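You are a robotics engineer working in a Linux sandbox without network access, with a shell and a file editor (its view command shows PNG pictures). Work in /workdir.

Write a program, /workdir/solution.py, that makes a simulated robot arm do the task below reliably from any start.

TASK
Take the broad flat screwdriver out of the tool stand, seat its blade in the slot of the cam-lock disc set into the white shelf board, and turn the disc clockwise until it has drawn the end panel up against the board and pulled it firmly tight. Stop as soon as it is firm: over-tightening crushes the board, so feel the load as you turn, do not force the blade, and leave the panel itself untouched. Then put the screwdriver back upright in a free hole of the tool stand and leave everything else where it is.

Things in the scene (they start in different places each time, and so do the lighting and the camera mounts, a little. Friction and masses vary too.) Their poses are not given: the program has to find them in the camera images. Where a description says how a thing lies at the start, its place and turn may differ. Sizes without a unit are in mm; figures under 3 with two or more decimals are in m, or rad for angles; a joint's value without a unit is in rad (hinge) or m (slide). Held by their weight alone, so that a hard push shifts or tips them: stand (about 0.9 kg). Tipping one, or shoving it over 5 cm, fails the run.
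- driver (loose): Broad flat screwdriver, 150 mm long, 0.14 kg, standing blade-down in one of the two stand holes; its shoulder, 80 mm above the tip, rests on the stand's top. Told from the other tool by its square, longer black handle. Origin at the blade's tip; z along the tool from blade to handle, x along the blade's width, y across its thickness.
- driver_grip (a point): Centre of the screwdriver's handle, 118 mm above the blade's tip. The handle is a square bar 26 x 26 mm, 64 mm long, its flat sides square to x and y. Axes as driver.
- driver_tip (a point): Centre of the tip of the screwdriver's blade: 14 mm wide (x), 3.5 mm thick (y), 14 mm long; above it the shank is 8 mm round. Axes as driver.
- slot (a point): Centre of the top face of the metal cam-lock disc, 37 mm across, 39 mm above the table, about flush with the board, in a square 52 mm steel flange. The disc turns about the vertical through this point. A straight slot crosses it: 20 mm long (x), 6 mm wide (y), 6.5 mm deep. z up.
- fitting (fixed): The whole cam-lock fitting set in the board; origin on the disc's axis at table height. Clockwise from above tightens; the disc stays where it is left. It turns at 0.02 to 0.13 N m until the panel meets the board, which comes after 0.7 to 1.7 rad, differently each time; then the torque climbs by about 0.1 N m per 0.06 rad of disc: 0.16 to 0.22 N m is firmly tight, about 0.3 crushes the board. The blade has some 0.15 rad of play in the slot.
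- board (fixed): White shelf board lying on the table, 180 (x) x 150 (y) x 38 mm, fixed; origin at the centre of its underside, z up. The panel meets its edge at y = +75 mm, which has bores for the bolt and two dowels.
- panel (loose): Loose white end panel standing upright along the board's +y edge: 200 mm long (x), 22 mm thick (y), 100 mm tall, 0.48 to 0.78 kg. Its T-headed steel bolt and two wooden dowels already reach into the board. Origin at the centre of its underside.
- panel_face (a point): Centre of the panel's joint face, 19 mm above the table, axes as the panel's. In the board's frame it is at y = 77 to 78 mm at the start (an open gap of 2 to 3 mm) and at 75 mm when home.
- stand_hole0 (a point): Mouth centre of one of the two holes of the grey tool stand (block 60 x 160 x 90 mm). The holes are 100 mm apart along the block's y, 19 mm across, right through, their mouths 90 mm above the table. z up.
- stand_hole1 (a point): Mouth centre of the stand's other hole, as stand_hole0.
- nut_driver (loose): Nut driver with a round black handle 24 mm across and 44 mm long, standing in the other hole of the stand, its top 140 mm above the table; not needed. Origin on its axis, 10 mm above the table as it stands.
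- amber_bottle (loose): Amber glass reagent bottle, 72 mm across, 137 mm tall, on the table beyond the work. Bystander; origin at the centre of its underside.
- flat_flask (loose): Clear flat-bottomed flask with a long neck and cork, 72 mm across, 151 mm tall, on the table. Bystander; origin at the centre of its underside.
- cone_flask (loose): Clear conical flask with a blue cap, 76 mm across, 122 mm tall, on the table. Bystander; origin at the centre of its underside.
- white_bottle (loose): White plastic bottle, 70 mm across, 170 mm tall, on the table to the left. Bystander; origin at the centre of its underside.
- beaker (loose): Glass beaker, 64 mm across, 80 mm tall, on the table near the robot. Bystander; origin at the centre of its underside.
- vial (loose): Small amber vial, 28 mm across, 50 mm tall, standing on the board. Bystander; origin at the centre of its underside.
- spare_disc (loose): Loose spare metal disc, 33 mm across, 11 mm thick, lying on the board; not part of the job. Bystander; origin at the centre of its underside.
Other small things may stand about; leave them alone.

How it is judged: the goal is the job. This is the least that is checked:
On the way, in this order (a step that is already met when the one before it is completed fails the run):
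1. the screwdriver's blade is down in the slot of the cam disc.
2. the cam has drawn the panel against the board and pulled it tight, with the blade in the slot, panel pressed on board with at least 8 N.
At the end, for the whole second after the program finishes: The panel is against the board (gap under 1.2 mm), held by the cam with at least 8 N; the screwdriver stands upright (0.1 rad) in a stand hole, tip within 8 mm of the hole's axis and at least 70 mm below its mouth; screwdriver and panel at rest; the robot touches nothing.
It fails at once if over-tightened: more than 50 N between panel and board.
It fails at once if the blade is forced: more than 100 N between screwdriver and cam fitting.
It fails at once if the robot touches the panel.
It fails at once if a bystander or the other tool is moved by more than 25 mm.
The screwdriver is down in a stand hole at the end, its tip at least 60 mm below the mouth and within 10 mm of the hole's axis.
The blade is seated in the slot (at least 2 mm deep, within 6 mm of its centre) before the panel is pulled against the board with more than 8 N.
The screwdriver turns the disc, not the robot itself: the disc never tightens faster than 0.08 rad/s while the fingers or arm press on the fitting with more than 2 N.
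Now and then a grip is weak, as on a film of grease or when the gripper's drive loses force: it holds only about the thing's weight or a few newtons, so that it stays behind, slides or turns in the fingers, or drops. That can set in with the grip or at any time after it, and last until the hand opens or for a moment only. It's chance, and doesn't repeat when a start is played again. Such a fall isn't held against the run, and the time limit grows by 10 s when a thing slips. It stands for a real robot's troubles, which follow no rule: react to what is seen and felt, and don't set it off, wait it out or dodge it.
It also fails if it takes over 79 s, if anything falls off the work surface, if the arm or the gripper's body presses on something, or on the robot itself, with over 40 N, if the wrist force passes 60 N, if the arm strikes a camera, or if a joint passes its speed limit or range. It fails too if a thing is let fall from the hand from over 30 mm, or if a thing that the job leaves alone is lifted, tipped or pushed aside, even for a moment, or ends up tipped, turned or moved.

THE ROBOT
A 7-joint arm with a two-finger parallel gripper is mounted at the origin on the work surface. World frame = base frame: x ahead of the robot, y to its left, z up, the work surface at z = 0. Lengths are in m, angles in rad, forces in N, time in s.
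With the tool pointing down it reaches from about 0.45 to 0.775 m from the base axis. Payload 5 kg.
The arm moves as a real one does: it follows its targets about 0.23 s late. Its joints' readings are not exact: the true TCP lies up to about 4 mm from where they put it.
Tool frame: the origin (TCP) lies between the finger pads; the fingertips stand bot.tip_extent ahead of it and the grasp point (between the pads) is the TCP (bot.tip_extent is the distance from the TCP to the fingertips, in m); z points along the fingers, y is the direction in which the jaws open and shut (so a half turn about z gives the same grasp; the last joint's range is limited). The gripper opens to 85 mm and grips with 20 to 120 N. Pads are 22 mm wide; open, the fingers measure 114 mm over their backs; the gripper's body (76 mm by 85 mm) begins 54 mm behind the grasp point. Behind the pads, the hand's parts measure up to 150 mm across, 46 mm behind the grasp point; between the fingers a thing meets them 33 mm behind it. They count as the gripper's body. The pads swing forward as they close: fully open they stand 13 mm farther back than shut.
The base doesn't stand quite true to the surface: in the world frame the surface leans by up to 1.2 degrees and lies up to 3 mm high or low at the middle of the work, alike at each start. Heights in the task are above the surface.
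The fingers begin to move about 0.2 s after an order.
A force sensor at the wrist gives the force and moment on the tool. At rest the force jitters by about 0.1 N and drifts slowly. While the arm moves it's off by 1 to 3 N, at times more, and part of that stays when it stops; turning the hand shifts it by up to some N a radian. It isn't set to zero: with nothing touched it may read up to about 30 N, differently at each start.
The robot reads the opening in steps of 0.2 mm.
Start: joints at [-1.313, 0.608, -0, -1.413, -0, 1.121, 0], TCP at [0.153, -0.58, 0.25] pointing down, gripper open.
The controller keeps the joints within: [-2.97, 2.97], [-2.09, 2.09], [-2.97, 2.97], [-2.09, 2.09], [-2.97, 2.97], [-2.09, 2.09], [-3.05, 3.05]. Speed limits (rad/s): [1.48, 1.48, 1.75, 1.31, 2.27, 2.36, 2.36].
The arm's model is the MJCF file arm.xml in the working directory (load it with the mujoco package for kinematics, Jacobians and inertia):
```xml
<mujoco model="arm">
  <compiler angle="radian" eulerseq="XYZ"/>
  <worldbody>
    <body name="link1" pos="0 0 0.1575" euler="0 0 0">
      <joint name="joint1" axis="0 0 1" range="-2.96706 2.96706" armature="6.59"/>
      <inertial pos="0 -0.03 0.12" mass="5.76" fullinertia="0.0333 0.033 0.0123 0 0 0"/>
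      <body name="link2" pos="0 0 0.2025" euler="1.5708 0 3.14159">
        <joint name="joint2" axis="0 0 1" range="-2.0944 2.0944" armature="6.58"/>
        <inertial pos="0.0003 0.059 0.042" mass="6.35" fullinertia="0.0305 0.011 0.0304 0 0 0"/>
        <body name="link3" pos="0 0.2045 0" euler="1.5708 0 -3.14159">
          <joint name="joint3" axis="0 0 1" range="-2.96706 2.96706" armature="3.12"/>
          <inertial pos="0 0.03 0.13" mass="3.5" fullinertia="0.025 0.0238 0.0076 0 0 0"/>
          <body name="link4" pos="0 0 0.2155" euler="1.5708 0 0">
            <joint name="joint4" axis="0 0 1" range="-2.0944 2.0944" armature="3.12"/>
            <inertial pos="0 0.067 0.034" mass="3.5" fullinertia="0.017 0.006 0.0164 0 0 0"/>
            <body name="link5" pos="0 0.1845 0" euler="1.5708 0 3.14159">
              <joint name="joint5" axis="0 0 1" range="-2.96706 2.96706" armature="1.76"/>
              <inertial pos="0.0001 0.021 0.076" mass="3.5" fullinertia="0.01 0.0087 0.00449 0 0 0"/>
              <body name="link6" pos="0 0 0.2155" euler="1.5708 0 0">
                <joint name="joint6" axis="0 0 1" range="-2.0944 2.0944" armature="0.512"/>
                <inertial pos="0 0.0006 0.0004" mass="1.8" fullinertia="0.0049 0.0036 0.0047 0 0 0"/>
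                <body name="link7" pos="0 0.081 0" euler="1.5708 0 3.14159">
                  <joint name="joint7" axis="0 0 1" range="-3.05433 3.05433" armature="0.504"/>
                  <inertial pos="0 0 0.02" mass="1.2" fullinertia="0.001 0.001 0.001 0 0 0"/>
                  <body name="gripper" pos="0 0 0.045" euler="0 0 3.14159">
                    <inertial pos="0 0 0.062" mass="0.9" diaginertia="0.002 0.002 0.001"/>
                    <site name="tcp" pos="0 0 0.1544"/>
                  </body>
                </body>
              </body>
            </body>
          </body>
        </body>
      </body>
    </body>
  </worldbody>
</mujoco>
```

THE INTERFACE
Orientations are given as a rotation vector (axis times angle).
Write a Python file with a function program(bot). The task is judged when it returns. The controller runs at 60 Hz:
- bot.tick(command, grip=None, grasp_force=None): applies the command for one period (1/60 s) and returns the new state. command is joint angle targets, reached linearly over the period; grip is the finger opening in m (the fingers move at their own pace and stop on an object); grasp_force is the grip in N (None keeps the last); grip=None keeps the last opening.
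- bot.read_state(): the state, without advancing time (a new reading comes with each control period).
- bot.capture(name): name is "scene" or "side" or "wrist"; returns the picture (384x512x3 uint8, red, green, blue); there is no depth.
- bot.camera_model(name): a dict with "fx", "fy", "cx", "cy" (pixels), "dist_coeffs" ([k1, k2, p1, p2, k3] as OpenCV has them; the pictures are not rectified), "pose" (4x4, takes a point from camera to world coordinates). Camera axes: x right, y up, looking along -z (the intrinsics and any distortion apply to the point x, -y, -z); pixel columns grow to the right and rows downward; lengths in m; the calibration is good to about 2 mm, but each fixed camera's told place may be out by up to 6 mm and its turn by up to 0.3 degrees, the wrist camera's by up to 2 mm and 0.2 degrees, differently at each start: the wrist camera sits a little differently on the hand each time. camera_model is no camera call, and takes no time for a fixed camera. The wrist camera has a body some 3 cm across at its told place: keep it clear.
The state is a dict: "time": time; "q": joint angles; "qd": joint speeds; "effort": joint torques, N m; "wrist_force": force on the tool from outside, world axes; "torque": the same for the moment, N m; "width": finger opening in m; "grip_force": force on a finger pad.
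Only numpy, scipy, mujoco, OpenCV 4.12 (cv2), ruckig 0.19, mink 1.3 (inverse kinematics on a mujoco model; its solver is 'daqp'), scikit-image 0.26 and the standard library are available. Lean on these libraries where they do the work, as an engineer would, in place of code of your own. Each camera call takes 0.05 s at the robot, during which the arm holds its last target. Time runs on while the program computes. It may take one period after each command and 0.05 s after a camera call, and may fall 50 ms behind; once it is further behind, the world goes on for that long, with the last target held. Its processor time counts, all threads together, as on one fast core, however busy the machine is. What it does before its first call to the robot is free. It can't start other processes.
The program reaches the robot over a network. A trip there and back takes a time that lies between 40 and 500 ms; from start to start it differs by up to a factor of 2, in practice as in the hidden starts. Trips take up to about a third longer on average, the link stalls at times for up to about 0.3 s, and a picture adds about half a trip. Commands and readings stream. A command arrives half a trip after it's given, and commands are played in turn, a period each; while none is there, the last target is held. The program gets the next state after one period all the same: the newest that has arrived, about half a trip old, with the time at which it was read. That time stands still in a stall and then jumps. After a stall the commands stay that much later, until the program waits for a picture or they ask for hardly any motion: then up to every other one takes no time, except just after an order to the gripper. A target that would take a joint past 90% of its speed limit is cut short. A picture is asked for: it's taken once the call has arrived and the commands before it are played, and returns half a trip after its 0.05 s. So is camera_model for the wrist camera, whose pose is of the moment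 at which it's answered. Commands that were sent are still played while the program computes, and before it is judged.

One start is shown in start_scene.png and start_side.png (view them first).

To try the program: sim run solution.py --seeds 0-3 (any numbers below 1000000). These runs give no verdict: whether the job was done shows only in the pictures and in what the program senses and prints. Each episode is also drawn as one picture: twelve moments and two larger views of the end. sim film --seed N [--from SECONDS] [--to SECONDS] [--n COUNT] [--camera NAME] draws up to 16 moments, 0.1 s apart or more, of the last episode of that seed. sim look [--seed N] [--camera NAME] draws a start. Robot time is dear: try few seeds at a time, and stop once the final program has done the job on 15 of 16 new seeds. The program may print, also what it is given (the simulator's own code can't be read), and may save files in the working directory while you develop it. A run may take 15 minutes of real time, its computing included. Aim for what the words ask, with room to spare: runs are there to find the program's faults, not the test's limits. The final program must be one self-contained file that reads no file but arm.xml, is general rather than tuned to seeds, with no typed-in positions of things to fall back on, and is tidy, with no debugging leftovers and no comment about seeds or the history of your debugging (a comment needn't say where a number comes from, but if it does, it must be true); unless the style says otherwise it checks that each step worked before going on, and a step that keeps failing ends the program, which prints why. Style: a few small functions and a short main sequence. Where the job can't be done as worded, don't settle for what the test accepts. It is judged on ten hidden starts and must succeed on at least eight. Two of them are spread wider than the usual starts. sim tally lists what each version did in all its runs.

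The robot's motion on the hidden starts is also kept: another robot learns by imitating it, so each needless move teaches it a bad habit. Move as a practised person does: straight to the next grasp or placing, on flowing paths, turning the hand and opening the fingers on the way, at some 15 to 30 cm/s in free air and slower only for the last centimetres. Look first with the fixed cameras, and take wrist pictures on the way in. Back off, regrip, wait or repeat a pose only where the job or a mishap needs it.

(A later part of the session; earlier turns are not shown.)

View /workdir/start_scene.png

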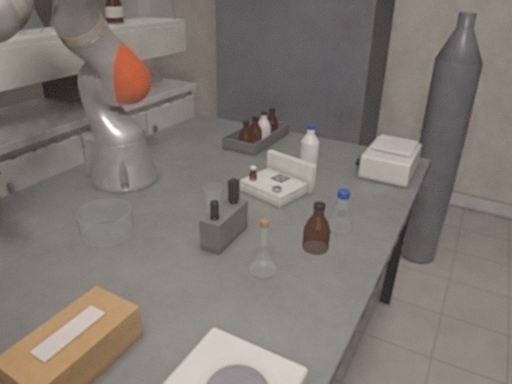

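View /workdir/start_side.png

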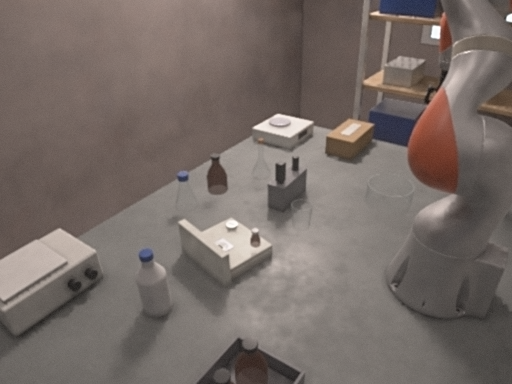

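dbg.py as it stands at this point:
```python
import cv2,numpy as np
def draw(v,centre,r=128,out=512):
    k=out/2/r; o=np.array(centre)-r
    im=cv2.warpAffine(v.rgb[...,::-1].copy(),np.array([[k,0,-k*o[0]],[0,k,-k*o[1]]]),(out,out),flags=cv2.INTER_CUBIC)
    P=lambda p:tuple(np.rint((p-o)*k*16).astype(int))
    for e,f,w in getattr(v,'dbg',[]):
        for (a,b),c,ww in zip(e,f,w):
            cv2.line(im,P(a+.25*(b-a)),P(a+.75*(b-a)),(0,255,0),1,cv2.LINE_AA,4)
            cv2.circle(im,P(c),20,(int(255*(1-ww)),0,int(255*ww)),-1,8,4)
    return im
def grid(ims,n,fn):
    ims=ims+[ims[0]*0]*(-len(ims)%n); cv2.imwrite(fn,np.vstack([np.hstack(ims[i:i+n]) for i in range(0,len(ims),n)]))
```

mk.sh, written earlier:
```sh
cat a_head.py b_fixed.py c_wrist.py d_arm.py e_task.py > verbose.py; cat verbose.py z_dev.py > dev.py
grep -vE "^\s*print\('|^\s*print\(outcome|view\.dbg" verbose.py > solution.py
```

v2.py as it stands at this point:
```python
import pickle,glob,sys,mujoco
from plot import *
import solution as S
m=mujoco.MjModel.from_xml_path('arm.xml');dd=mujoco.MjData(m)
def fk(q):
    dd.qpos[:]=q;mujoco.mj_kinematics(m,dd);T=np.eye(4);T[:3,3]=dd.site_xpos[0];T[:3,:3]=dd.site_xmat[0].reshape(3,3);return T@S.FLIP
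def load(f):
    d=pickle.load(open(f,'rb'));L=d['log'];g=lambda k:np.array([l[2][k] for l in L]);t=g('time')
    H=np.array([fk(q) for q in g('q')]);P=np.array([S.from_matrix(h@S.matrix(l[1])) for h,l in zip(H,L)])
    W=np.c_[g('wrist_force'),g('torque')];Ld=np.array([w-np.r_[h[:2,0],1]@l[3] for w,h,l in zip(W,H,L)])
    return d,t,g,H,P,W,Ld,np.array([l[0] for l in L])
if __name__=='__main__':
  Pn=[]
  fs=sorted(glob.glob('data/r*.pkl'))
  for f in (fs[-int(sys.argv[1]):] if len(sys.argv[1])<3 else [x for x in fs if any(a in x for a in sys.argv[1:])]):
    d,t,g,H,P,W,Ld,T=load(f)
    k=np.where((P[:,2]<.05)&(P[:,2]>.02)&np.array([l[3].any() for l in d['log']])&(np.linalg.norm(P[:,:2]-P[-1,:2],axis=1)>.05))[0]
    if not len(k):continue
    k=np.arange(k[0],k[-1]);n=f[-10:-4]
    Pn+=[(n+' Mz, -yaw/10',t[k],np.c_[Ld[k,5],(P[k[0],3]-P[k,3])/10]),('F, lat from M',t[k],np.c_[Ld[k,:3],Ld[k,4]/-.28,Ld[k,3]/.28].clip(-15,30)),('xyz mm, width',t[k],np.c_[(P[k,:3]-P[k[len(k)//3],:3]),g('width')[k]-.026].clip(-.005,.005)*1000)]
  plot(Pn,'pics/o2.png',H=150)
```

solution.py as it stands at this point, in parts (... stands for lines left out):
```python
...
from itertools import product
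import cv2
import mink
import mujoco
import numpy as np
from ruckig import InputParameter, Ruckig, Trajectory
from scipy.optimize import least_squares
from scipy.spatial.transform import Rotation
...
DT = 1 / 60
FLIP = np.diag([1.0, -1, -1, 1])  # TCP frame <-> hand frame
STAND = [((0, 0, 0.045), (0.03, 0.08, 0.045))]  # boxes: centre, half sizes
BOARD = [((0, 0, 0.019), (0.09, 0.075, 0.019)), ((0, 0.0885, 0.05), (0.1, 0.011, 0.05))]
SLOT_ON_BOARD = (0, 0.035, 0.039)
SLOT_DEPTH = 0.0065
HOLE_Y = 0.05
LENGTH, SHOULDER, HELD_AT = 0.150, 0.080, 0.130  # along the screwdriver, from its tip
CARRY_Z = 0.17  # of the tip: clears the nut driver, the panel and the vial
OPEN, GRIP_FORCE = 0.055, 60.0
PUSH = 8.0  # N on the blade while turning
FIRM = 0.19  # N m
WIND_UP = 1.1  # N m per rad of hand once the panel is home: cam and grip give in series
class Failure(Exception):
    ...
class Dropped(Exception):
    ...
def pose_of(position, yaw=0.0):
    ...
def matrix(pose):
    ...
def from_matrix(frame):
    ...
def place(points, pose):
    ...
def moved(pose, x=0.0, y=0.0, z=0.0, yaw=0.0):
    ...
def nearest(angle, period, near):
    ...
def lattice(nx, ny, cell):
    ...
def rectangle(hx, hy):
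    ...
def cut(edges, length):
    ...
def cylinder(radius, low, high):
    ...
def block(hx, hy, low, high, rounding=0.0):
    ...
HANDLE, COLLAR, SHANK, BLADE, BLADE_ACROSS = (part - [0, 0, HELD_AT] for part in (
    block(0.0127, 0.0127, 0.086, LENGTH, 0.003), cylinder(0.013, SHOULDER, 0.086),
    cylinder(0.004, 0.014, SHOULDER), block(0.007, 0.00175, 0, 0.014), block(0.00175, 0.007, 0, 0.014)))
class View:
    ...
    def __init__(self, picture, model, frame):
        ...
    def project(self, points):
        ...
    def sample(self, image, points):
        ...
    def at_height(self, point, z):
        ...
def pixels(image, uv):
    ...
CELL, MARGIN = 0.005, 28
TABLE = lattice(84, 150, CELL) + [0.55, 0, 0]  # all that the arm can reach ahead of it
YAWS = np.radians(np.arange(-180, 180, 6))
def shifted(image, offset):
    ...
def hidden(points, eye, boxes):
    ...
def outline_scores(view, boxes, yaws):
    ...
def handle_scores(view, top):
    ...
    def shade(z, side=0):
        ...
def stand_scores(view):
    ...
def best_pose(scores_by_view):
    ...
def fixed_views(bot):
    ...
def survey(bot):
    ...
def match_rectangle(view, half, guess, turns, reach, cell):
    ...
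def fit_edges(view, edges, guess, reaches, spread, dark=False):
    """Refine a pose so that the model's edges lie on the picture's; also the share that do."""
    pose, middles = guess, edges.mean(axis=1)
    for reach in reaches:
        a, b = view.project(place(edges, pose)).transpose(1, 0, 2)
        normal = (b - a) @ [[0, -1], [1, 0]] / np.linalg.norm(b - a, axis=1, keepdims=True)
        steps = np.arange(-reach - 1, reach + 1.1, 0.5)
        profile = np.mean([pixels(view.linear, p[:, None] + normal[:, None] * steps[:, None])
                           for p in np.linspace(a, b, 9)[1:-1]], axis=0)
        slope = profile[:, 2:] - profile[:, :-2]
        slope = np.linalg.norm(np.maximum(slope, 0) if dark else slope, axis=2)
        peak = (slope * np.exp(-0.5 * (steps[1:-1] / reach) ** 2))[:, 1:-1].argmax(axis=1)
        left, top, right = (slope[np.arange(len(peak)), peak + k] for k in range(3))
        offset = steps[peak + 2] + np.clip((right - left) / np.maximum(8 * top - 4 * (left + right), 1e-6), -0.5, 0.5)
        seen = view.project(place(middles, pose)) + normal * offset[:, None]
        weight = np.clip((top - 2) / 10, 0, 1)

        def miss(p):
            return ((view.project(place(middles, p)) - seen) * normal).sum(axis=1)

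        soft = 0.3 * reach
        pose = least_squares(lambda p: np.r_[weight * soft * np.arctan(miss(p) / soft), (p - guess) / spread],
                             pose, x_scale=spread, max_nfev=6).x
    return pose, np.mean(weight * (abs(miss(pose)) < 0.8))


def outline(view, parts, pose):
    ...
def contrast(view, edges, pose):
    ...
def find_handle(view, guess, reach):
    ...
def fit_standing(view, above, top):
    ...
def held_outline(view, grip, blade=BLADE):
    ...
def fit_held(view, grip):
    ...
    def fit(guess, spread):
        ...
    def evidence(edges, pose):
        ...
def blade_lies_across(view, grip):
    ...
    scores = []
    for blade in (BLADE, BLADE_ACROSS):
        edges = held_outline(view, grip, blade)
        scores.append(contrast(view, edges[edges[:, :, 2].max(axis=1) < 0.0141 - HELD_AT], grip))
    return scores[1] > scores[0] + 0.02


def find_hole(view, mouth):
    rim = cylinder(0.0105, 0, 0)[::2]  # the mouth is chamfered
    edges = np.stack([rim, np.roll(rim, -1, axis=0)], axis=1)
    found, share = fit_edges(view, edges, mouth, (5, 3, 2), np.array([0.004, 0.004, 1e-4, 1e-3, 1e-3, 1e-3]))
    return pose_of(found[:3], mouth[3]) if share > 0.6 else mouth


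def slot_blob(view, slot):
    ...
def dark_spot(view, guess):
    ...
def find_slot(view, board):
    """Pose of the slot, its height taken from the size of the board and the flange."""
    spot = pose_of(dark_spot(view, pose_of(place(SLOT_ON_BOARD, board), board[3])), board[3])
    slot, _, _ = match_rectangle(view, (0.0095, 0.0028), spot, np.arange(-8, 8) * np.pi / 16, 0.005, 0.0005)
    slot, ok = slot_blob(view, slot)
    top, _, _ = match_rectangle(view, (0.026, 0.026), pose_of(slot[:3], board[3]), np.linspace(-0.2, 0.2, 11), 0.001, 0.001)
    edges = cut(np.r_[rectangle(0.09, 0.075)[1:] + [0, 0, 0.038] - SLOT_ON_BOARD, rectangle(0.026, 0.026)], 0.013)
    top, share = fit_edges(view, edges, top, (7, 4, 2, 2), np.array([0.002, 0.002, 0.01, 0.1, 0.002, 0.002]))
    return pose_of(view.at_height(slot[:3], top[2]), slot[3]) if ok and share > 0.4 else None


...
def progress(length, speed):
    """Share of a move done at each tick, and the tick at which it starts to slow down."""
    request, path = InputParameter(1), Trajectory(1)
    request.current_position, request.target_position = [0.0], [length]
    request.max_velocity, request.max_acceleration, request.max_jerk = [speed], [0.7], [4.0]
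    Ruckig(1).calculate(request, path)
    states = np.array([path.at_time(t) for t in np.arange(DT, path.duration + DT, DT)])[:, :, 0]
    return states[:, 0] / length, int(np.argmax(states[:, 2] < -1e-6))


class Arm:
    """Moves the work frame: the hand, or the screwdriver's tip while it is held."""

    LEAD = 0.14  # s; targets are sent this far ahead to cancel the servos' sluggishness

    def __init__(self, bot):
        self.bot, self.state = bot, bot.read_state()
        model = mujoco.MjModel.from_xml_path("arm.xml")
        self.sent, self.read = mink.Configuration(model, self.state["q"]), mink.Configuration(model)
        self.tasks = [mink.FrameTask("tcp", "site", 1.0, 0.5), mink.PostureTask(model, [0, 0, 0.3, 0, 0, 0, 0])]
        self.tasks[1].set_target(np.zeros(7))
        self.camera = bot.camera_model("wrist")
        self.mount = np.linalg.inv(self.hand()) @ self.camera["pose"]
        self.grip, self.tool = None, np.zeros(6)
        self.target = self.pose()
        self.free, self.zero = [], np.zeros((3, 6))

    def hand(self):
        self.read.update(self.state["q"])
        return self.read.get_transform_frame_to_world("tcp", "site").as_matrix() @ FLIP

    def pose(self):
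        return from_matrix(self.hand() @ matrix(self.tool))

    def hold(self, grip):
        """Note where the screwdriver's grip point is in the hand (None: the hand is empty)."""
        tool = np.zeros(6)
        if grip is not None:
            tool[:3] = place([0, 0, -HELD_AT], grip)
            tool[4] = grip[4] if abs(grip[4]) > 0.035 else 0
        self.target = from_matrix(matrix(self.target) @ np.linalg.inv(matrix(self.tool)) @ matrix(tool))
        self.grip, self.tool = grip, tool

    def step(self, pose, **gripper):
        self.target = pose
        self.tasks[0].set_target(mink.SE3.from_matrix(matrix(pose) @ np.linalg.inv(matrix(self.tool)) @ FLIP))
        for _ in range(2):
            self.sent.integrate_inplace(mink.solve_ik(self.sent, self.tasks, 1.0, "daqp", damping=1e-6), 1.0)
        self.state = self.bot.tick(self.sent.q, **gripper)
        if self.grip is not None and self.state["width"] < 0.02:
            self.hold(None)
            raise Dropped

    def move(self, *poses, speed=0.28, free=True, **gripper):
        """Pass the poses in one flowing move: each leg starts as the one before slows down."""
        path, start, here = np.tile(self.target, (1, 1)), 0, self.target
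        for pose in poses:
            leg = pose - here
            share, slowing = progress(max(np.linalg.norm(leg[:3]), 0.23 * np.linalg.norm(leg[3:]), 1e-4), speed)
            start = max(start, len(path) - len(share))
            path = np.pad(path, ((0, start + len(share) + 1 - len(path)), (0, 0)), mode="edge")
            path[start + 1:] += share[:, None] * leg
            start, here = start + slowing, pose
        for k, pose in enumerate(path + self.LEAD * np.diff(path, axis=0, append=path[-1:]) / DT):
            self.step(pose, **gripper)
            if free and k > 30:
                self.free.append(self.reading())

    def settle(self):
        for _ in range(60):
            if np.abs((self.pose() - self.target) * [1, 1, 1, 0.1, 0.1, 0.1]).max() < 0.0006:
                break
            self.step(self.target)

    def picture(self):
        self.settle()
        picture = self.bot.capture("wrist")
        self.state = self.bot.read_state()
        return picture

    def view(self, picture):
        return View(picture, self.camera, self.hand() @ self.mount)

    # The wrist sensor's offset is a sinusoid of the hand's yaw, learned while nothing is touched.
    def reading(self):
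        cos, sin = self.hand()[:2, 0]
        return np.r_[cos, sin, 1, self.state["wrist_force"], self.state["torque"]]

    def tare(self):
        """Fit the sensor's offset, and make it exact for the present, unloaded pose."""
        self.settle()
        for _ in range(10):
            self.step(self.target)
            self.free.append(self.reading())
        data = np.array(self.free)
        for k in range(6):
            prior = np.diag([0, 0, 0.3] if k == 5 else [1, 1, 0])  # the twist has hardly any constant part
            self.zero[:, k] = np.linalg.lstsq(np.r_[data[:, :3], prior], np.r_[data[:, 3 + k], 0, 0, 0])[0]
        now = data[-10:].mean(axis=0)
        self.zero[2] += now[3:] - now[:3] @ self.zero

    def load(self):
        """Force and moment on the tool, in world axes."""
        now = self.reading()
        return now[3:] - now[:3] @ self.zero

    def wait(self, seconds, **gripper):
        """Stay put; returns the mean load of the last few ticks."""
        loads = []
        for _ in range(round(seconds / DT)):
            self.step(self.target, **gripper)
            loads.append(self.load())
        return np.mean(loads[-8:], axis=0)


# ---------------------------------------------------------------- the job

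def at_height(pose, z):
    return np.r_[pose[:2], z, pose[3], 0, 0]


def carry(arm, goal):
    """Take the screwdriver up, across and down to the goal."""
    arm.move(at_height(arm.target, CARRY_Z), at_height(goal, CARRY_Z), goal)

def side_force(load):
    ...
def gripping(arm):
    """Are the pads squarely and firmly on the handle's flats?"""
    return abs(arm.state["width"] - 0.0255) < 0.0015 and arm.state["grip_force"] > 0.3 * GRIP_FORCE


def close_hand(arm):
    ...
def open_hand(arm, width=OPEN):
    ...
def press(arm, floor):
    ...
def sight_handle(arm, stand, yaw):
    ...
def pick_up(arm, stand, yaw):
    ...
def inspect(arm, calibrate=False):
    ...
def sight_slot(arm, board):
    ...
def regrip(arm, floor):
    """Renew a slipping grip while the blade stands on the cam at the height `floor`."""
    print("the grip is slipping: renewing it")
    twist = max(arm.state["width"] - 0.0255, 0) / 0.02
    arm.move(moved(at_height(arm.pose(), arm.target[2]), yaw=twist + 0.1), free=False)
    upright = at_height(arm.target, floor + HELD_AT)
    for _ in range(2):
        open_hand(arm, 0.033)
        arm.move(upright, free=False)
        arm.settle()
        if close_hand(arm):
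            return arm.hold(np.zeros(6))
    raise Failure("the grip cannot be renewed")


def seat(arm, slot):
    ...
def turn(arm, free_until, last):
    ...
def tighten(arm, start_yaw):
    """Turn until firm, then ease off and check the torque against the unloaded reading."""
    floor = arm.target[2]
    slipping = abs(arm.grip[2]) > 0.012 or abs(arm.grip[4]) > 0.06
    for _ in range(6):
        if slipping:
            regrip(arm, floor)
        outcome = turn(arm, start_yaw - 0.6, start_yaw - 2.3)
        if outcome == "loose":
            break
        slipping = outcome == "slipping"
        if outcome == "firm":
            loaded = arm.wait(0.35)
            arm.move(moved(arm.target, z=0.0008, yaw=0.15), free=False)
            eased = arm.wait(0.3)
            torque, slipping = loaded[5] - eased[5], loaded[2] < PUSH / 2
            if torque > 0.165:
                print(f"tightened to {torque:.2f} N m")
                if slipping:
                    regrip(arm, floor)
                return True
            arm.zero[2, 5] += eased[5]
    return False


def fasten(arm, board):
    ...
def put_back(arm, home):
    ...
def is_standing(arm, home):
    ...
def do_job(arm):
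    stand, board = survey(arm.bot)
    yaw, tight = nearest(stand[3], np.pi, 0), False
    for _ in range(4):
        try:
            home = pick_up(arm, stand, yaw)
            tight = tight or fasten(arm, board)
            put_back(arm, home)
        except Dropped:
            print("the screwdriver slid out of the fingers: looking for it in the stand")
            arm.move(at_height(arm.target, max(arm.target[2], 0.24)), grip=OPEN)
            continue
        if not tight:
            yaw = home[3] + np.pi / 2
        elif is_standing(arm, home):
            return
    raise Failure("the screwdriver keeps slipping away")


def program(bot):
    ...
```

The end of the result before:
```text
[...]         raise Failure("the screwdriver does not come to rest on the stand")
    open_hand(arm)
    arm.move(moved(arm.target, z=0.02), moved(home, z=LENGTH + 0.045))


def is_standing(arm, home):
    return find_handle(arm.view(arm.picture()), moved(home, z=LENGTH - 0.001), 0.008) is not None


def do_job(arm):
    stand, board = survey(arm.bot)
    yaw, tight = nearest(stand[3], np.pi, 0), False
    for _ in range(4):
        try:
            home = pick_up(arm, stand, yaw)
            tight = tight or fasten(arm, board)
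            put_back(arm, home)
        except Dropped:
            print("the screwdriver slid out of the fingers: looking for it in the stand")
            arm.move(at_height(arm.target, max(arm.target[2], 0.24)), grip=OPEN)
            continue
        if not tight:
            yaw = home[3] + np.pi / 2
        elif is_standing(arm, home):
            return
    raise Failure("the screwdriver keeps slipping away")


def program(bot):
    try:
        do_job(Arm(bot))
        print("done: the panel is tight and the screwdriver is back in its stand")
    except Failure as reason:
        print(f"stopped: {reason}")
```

```bash
cd /workdir; python - <<'E'
def sub(fn,*pairs):
    s=open(fn).read()
    for a,b in pairs:
        assert a in s,a
        s=s.replace(a,b)
    open(fn,'w').write(s)
sub('e_task.py',('> 0.3 * GRIP_FORCE','> 0.75 * GRIP_FORCE'),
("torque, slipping = loaded[5] - eased[5], loaded[2] < PUSH / 2","torque = loaded[5] - eased[5]\n            slipping = loaded[2] < PUSH / 2 or not gripping(arm)"),
("def at_height(pose, z):\n","def at_height(pose, z):\n    \"\"\"The pose at another height, upright.\"\"\"\n"),
("            return arm.hold(np.zeros(6))\n","            arm.hold(np.zeros(6))\n            return\n"),
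("        if not tight:\n            yaw = home[3] + np.pi / 2\n","        if not tight:\n            yaw = home[3] + np.pi / 2  # grip the other pair of flats\n"))
sub('d_arm.py',("def wait(self, seconds, **gripper)","def wait(self, seconds)"),("self.step(self.target, **gripper)","self.step(self.target)"),
("np.tile(self.target, (1, 1))","self.target[None]"),
('''starts as the one before slows down."""''','''starts as the one before slows down.

        `free` says that the move ends in free air, so that it shows the wrist sensor's offset."""'''),
('''    # The wrist sensor's offset is a sinusoid of the hand's yaw, learned while nothing is touched.
    def reading(self):
''','''    def reading(self):
        """The wrist sensor's reading, after the terms of its offset: a sinusoid of the hand's yaw."""
'''))
sub('c_wrist.py',("[::2]  # the mouth is chamfered","[::2]"),("def find_hole(view, mouth):\n",'def find_hole(view, mouth):\n    """The hole\'s mouth as seen now, or where the screwdriver came out if its rim is unclear."""\n'),
('''also the share that do."""''','''also the share that do.

    `reaches` are the search distances (pixels) of the rounds, `spread` is how far the guess may be
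    out, and `dark` says that the body is darker than its background."""'''),
("        offset = steps[peak + 2] + np.clip((right - left) / np.maximum(8 * top - 4 * (left + right), 1e-6), -0.5, 0.5)","        bend = np.maximum(2 * top - left - right, 1e-6)\n        offset = steps[peak + 2] + np.clip((right - left) / (4 * bend), -0.5, 0.5)"),
("    top, _, _ = match_rectangle(view, (0.026, 0.026), pose_of(slot[:3], board[3]), np.linspace(-0.2, 0.2, 11), 0.001, 0.001)\n    edges = cut(np.r_[rectangle(0.09, 0.075)[1:] + [0, 0, 0.038] - SLOT_ON_BOARD, rectangle(0.026, 0.026)], 0.013)",
"    flange, top = (0.026, 0.026), pose_of(slot[:3], board[3])\n    top, _, _ = match_rectangle(view, flange, top, np.linspace(-0.2, 0.2, 11), 0.001, 0.001)\n    edges = cut(np.r_[rectangle(0.09, 0.075)[1:] + [0, 0, 0.038] - SLOT_ON_BOARD, rectangle(*flange)], 0.013)"))
E
sh mk.sh; python -c "import solution"; grep -n "print\|dbg" solution.py; sim run solution.py --seeds 100-107 | grep -v "printed:"
```

```bash
cd /workdir; sim run solution.py --seeds 108-115 | grep -v "printed:"
```

```text
649:    print("the grip is slipping: renewing it")
730:                print(f"tightened to {torque:.2f} N m")
786:            print("the screwdriver slid out of the fingers: looking for it in the stand")
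799:        print("done: the panel is tight and the screwdriver is back in its stand")
801:        print(f"stopped: {reason}")
seed 100: ran (28.22 s, 0.68 s of it while the program computed)
  peaks (forces smoothed over 0.04 s; joint_speed as a share of its limit): {'wrist_N': 26.46, 'joint_speed': 0.62}
    tightened to 0.19 N m
    done: the panel is tight and the screwdriver is back in its stand
seed 101: ran (28.33 s, 0.55 s of it while the program computed)
  peaks (forces smoothed over 0.04 s; joint_speed as a share of its limit): {'wrist_N': 27.78, 'joint_speed': 0.66}
    tightened to 0.21 N m
    done: the panel is tight and the screwdriver is back in its stand
seed 102: ran (27.84 s, 0.68 s of it while the program computed)
  peaks (forces smoothed over 0.04 s; joint_speed as a share of its limit): {'wrist_N': 15.7, 'joint_speed': 0.49}
    tightened to 0.18 N m
    done: the panel is tight and the screwdriver is back in its stand
seed 103: ran (27.42 s, 0.57 s of it while the program computed)
  peaks (forces smoothed over 0.04 s; joint_speed as a share of its limit): {'wrist_N': 21.29, 'joint_speed': 0.43}
    tightened to 0.20 N m
    done: the panel is tight and the screwdriver is back in its stand
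seed 104: ran (27.69 s, 0.59 s of it while the program computed)
  peaks (forces smoothed over 0.04 s; joint_speed as a share of its limit): {'wrist_N': 22.29, 'joint_speed': 0.74}
    tightened to 0.20 N m
    done: the panel is tight and the screwdriver is back in its stand
seed 105: ran (28.67 s, 0.76 s of it while the program computed)
  peaks (forces smoothed over 0.04 s; joint_speed as a share of its limit): {'wrist_N': 13.12, 'joint_speed': 0.38}
    tightened to 0.19 N m
    done: the panel is tight and the screwdriver is back in its stand
seed 106: ran (27.52 s, 0.62 s of it while the program computed)
  peaks (forces smoothed over 0.04 s; joint_speed as a share of its limit): {'wrist_N': 16.7, 'joint_speed': 0.51}
    tightened to 0.20 N m
    done: the panel is tight and the screwdriver is back in its stand
seed 107: ran (25.12 s, 0.57 s of it while the program computed)
  peaks (forces smoothed over 0.04 s; joint_speed as a share of its limit): {'wrist_N': 15.58, 'joint_speed': 0.4}
    tightened to 0.19 N m
    done: the panel is tight and the screwdriver is back in its stand
seed 100 drawn, picture: /workdir/pics/film_69_100.png
seed 101 drawn, picture: /workdir/pics/film_69_101.png
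seed 102 drawn, picture: /workdir/pics/film_69_102.png
seed 103 drawn, picture: /workdir/pics/film_69_103.png
seed 104 drawn, picture: /workdir/pics/film_69_104.png
seed 105 drawn, picture: /workdir/pics/film_69_105.png
seed 106 drawn, picture: /workdir/pics/film_69_106.png
seed 107 drawn, picture: /workdir/pics/film_69_107.png
8 run
```

```text
seed 108: ran (25.89 s, 0.63 s of it while the program computed)
  peaks (forces smoothed over 0.04 s; joint_speed as a share of its limit): {'wrist_N': 22.46, 'joint_speed': 0.7}
    tightened to 0.19 N m
    done: the panel is tight and the screwdriver is back in its stand
seed 109: ran (28.01 s, 0.74 s of it while the program computed)
  peaks (forces smoothed over 0.04 s; joint_speed as a share of its limit): {'wrist_N': 14.84, 'joint_speed': 0.55}
    tightened to 0.19 N m
    done: the panel is tight and the screwdriver is back in its stand
seed 110: ran (29.72 s, 0.66 s of it while the program computed)
  peaks (forces smoothed over 0.04 s; joint_speed as a share of its limit): {'wrist_N': 31.15, 'joint_speed': 0.61}
    tightened to 0.20 N m
    done: the panel is tight and the screwdriver is back in its stand
seed 111: ran (24.57 s, 0.56 s of it while the program computed)
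  peaks (forces smoothed over 0.04 s; joint_speed as a share of its limit): {'wrist_N': 19.81, 'joint_speed': 0.53}
    tightened to 0.19 N m
    done: the panel is tight and the screwdriver is back in its stand
seed 112: ran (29.12 s, 0.59 s of it while the program computed)
  peaks (forces smoothed over 0.04 s; joint_speed as a share of its limit): {'wrist_N': 22.19, 'joint_speed': 0.69}
    tightened to 0.19 N m
    done: the panel is tight and the screwdriver is back in its stand
seed 113: ran (30.86 s, 0.63 s of it while the program computed)
  peaks (forces smoothed over 0.04 s; joint_speed as a share of its limit): {'wrist_N': 22.76, 'joint_speed': 0.69}
    the grip is slipping: renewing it
    tightened to 0.18 N m
    done: the panel is tight and the screwdriver is back in its stand
seed 114: ran (27.52 s, 0.99 s of it while the program computed)
  peaks (forces smoothed over 0.04 s; joint_speed as a share of its limit): {'wrist_N': 13.78, 'joint_speed': 0.45}
    tightened to 0.19 N m
    done: the panel is tight and the screwdriver is back in its stand
seed 115: ran (26.65 s, 0.55 s of it while the program computed)
  peaks (forces smoothed over 0.04 s; joint_speed as a share of its limit): {'wrist_N': 20.78, 'joint_speed': 0.54}
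    tightened to 0.19 N m
    done: the panel is tight and the screwdriver is back in its stand
seed 108 drawn, picture: /workdir/pics/film_77_108.png
seed 109 drawn, picture: /workdir/pics/film_77_109.png
seed 110 drawn, picture: /workdir/pics/film_77_110.png
seed 111 drawn, picture: /workdir/pics/film_77_111.png
seed 112 drawn, picture: /workdir/pics/film_77_112.png
seed 113 drawn, picture: /workdir/pics/film_77_113.png
seed 114 drawn, picture: /workdir/pics/film_77_114.png
seed 115 drawn, picture: /workdir/pics/film_77_115.png
8 run
```

```bash
cd /workdir; python - <<'E'
import cv2,glob
from dbg import grid
fs=sorted(glob.glob('pics/film_69_1*.png'))+sorted(glob.glob('pics/film_77_1*.png'))
grid([cv2.resize(cv2.imread(f)[675:],None,fx=.52,fy=.52,interpolation=cv2.INTER_AREA) for f in fs],3,'pics/o.png')
E
sim film --seed 113 --from 9 --to 23 --n 12 --camera wrist; sim tally solution.py | tail -5
```

View /workdir/pics/o.png

```text
picture: /workdir/pics/part_1_113.png
version 9, fault_CW.py: 1 runs, on seeds 27; peak wrist force 17 N, highest fall 0 mm, largest shift of a thing to be left alone 0 mm
version 10, fault_DEF.py: 1 runs, on seeds 28; peak wrist force 21 N, highest fall 0 mm, largest shift of a thing to be left alone 0 mm
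version 11, fault_SH.py: 1 runs, on seeds 29; peak wrist force 18 N, highest fall 0 mm, largest shift of a thing to be left alone 0 mm
version 12, fault_W.py: 1 runs, on seeds 29; peak wrist force 17 N, highest fall 0 mm, largest shift of a thing to be left alone 0 mm
version 13, solution.py as it stands: 16 runs, on seeds 100-115; peak wrist force 31 N, highest fall 0 mm, largest shift of a thing to be left alone 0 mm
```

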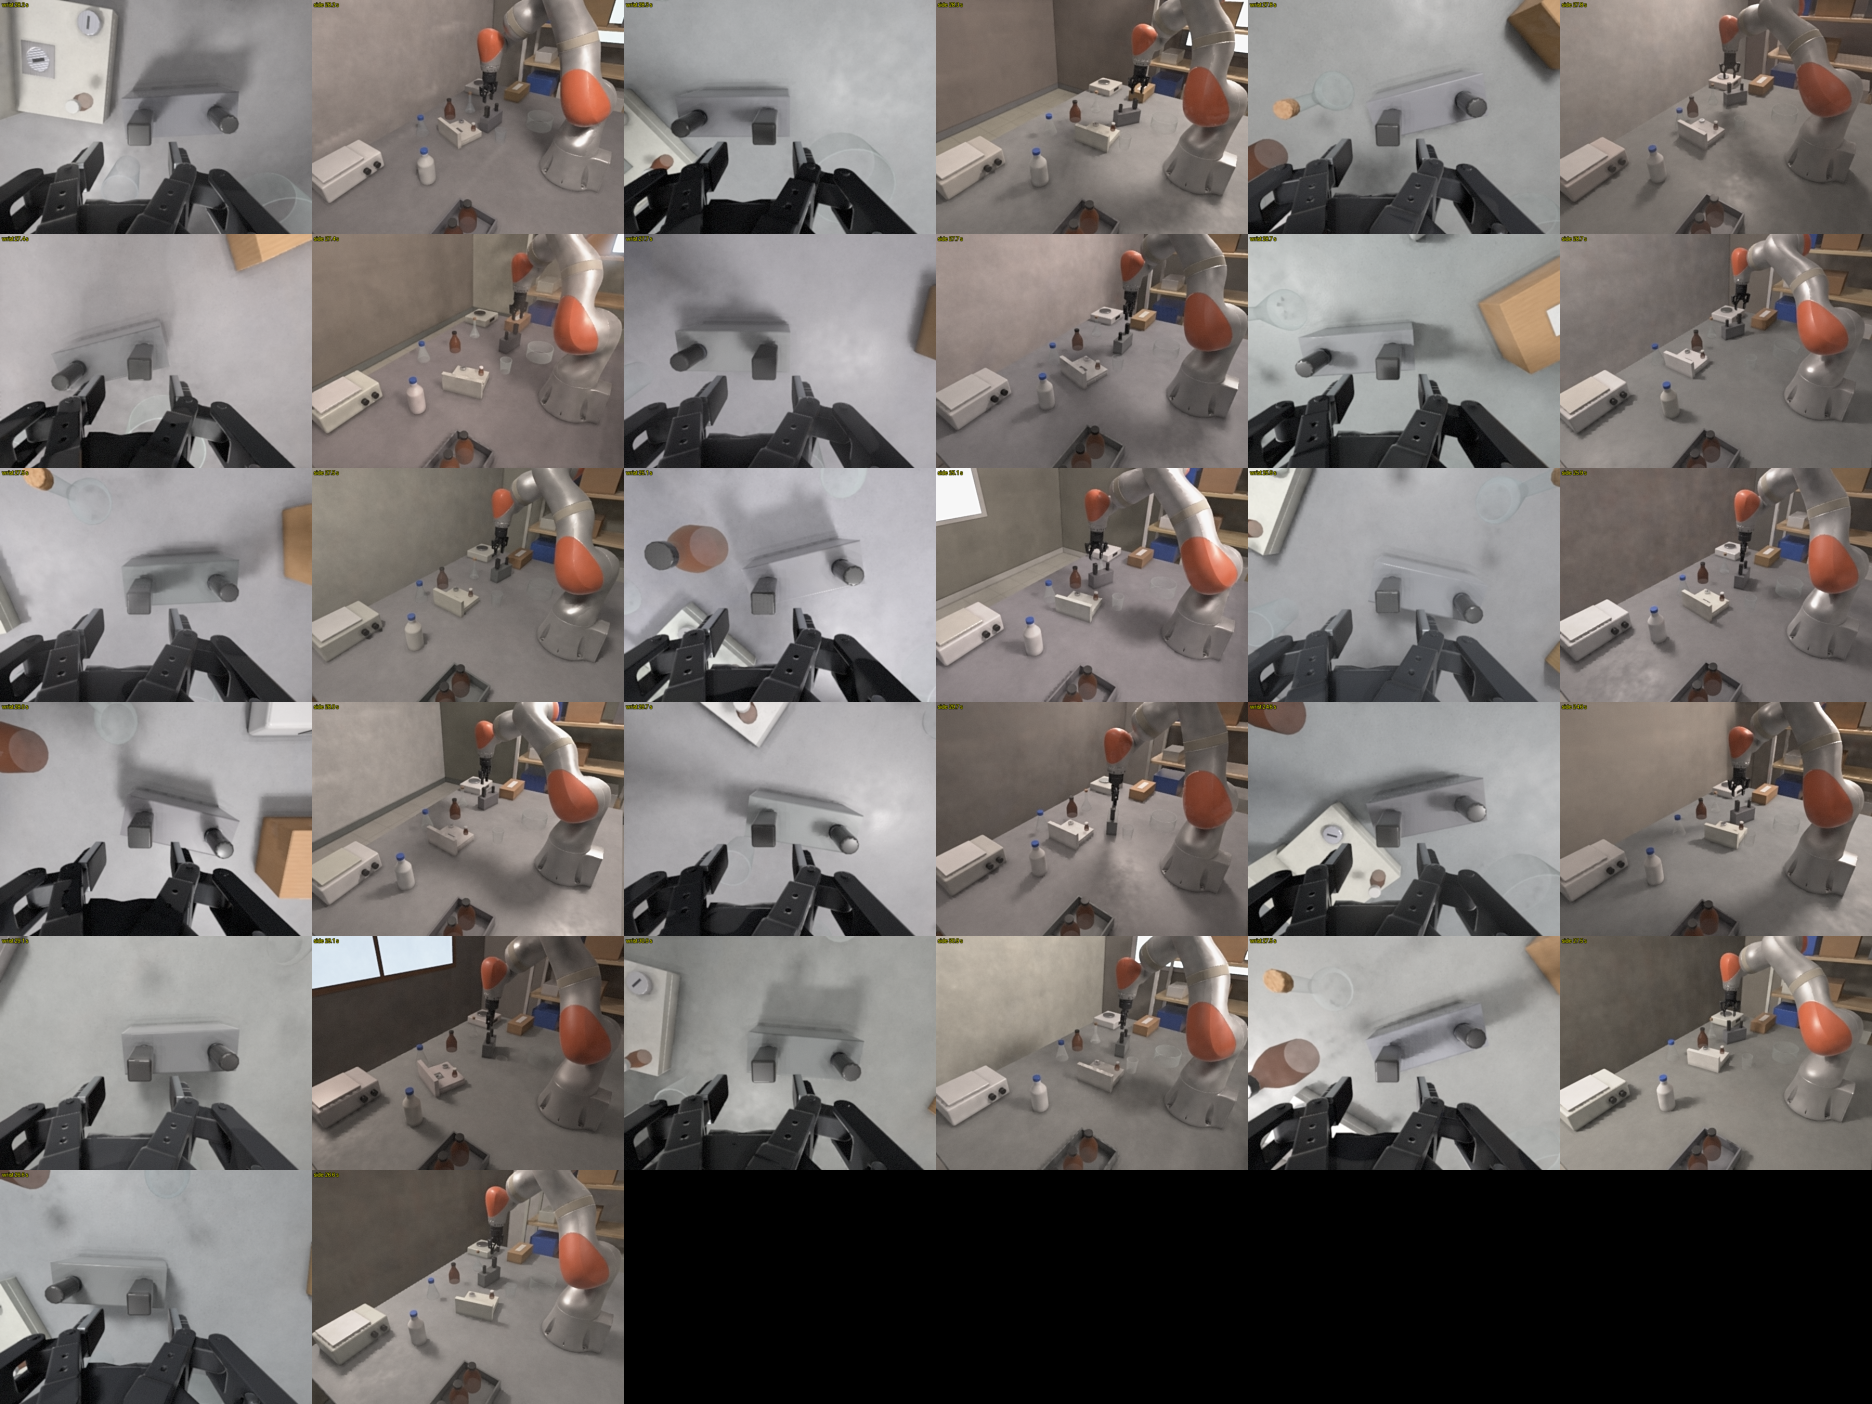

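View /workdir/pics/part_1_113.png

```bash
cd /workdir; sim tally | cut -c1-220; head -50 solution.py
```

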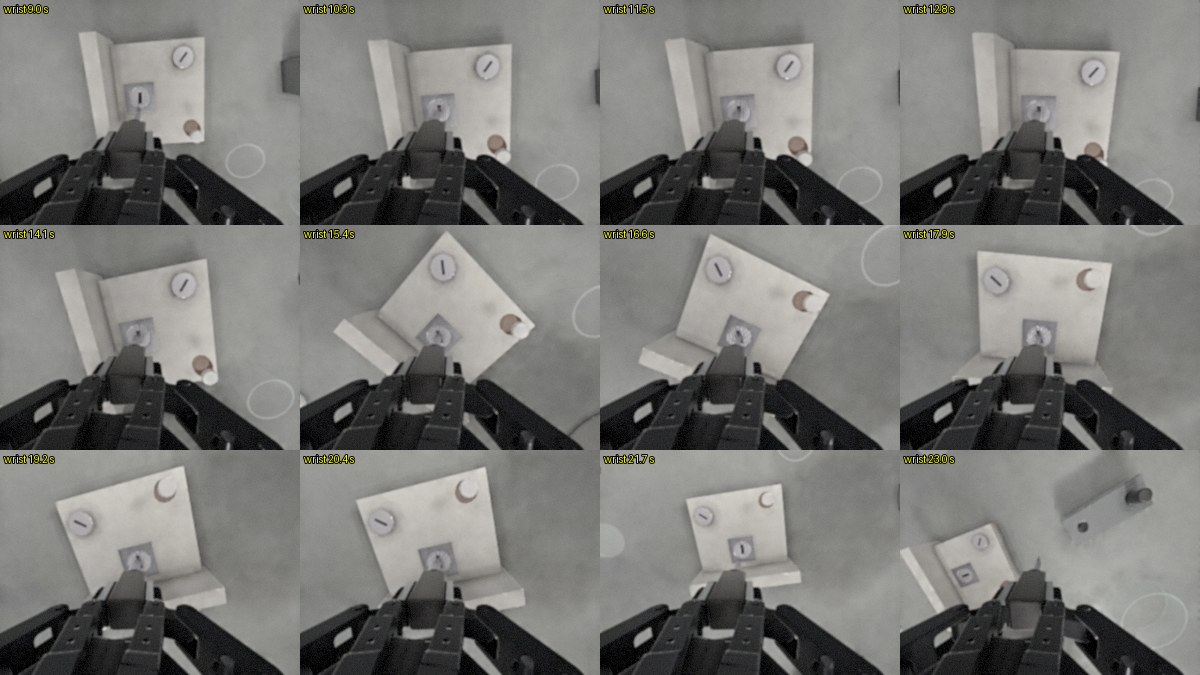

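```text
versions 1-1: 20 runs
version 2, probe1.py: 4 runs, on seeds 0-3; peak wrist force 9 N, highest fall 0 mm, largest shift of a thing to be left alone 0 mm
version 3, probe2.py: 4 runs, on seeds 4-7; peak wrist force 35 N, highest fall 0 mm, largest shift of a thing to be left alone 0 mm
version 4, dev.py: 4 runs, on seeds 4-7; peak wrist force 0 N, highest fall 0 mm, largest shift of a thing to be left alone 0 mm
version 5, dev.py: 4 runs, on seeds 4-7; peak wrist force 22 N, highest fall 0 mm, largest shift of a thing to be left alone 0 mm
version 6, dev.py: 8 runs, on seeds 8-15; peak wrist force 25 N, highest fall 0 mm, largest shift of a thing to be left alone 0 mm
version 7, dev.py: 12 runs, on seeds 16-27; peak wrist force 26 N, highest fall 8 mm, largest shift of a thing to be left alone 0 mm
version 8, fault_A.py: 1 runs, on seeds 23; peak wrist force 13 N, highest fall 0 mm, largest shift of a thing to be left alone 0 mm
version 9, fault_CW.py: 1 runs, on seeds 27; peak wrist force 17 N, highest fall 0 mm, largest shift of a thing to be left alone 0 mm
version 10, fault_DEF.py: 1 runs, on seeds 28; peak wrist force 21 N, highest fall 0 mm, largest shift of a thing to be left alone 0 mm
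version 11, fault_SH.py: 1 runs, on seeds 29; peak wrist force 18 N, highest fall 0 mm, largest shift of a thing to be left alone 0 mm
version 12, fault_W.py: 1 runs, on seeds 29; peak wrist force 17 N, highest fall 0 mm, largest shift of a thing to be left alone 0 mm
version 13, solution.py as it stands: 16 runs, on seeds 100-115; peak wrist force 31 N, highest fall 0 mm, largest shift of a thing to be left alone 0 mm
"""Tighten a cam-lock fitting with the flat screwdriver, then put the tool back in its stand.

A pose is (x, y, z, yaw, pitch, roll) with z up. The hand's frame is the TCP frame turned so
that z points up the arm and x towards the wrist camera.
"""
from itertools import product

import cv2
import mink
import mujoco
import numpy as np
from ruckig import InputParameter, Ruckig, Trajectory
from scipy.optimize import least_squares
from scipy.spatial.transform import Rotation

cv2.setNumThreads(1)

DT = 1 / 60
FLIP = np.diag([1.0, -1, -1, 1])  # TCP frame <-> hand frame

STAND = [((0, 0, 0.045), (0.03, 0.08, 0.045))]  # boxes: centre, half sizes
BOARD = [((0, 0, 0.019), (0.09, 0.075, 0.019)), ((0, 0.0885, 0.05), (0.1, 0.011, 0.05))]
SLOT_ON_BOARD = (0, 0.035, 0.039)
SLOT_DEPTH = 0.0065
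HOLE_Y = 0.05
LENGTH, SHOULDER, HELD_AT = 0.150, 0.080, 0.130  # along the screwdriver, from its tip
CARRY_Z = 0.17  # of the tip: clears the nut driver, the panel and the vial

OPEN, GRIP_FORCE = 0.055, 60.0
PUSH = 8.0  # N on the blade while turning
FIRM = 0.19  # N m
WIND_UP = 1.1  # N m per rad of hand once the panel is home: cam and grip give in series


class Failure(Exception):
    """A step that cannot be completed; ends the program."""


class Dropped(Exception):
    """The screwdriver is no longer between the fingers."""


# ---------------------------------------------------------------- geometry

def pose_of(position, yaw=0.0):
    return np.r_[position, yaw, 0, 0]


def matrix(pose):
    frame = np.eye(4)
```

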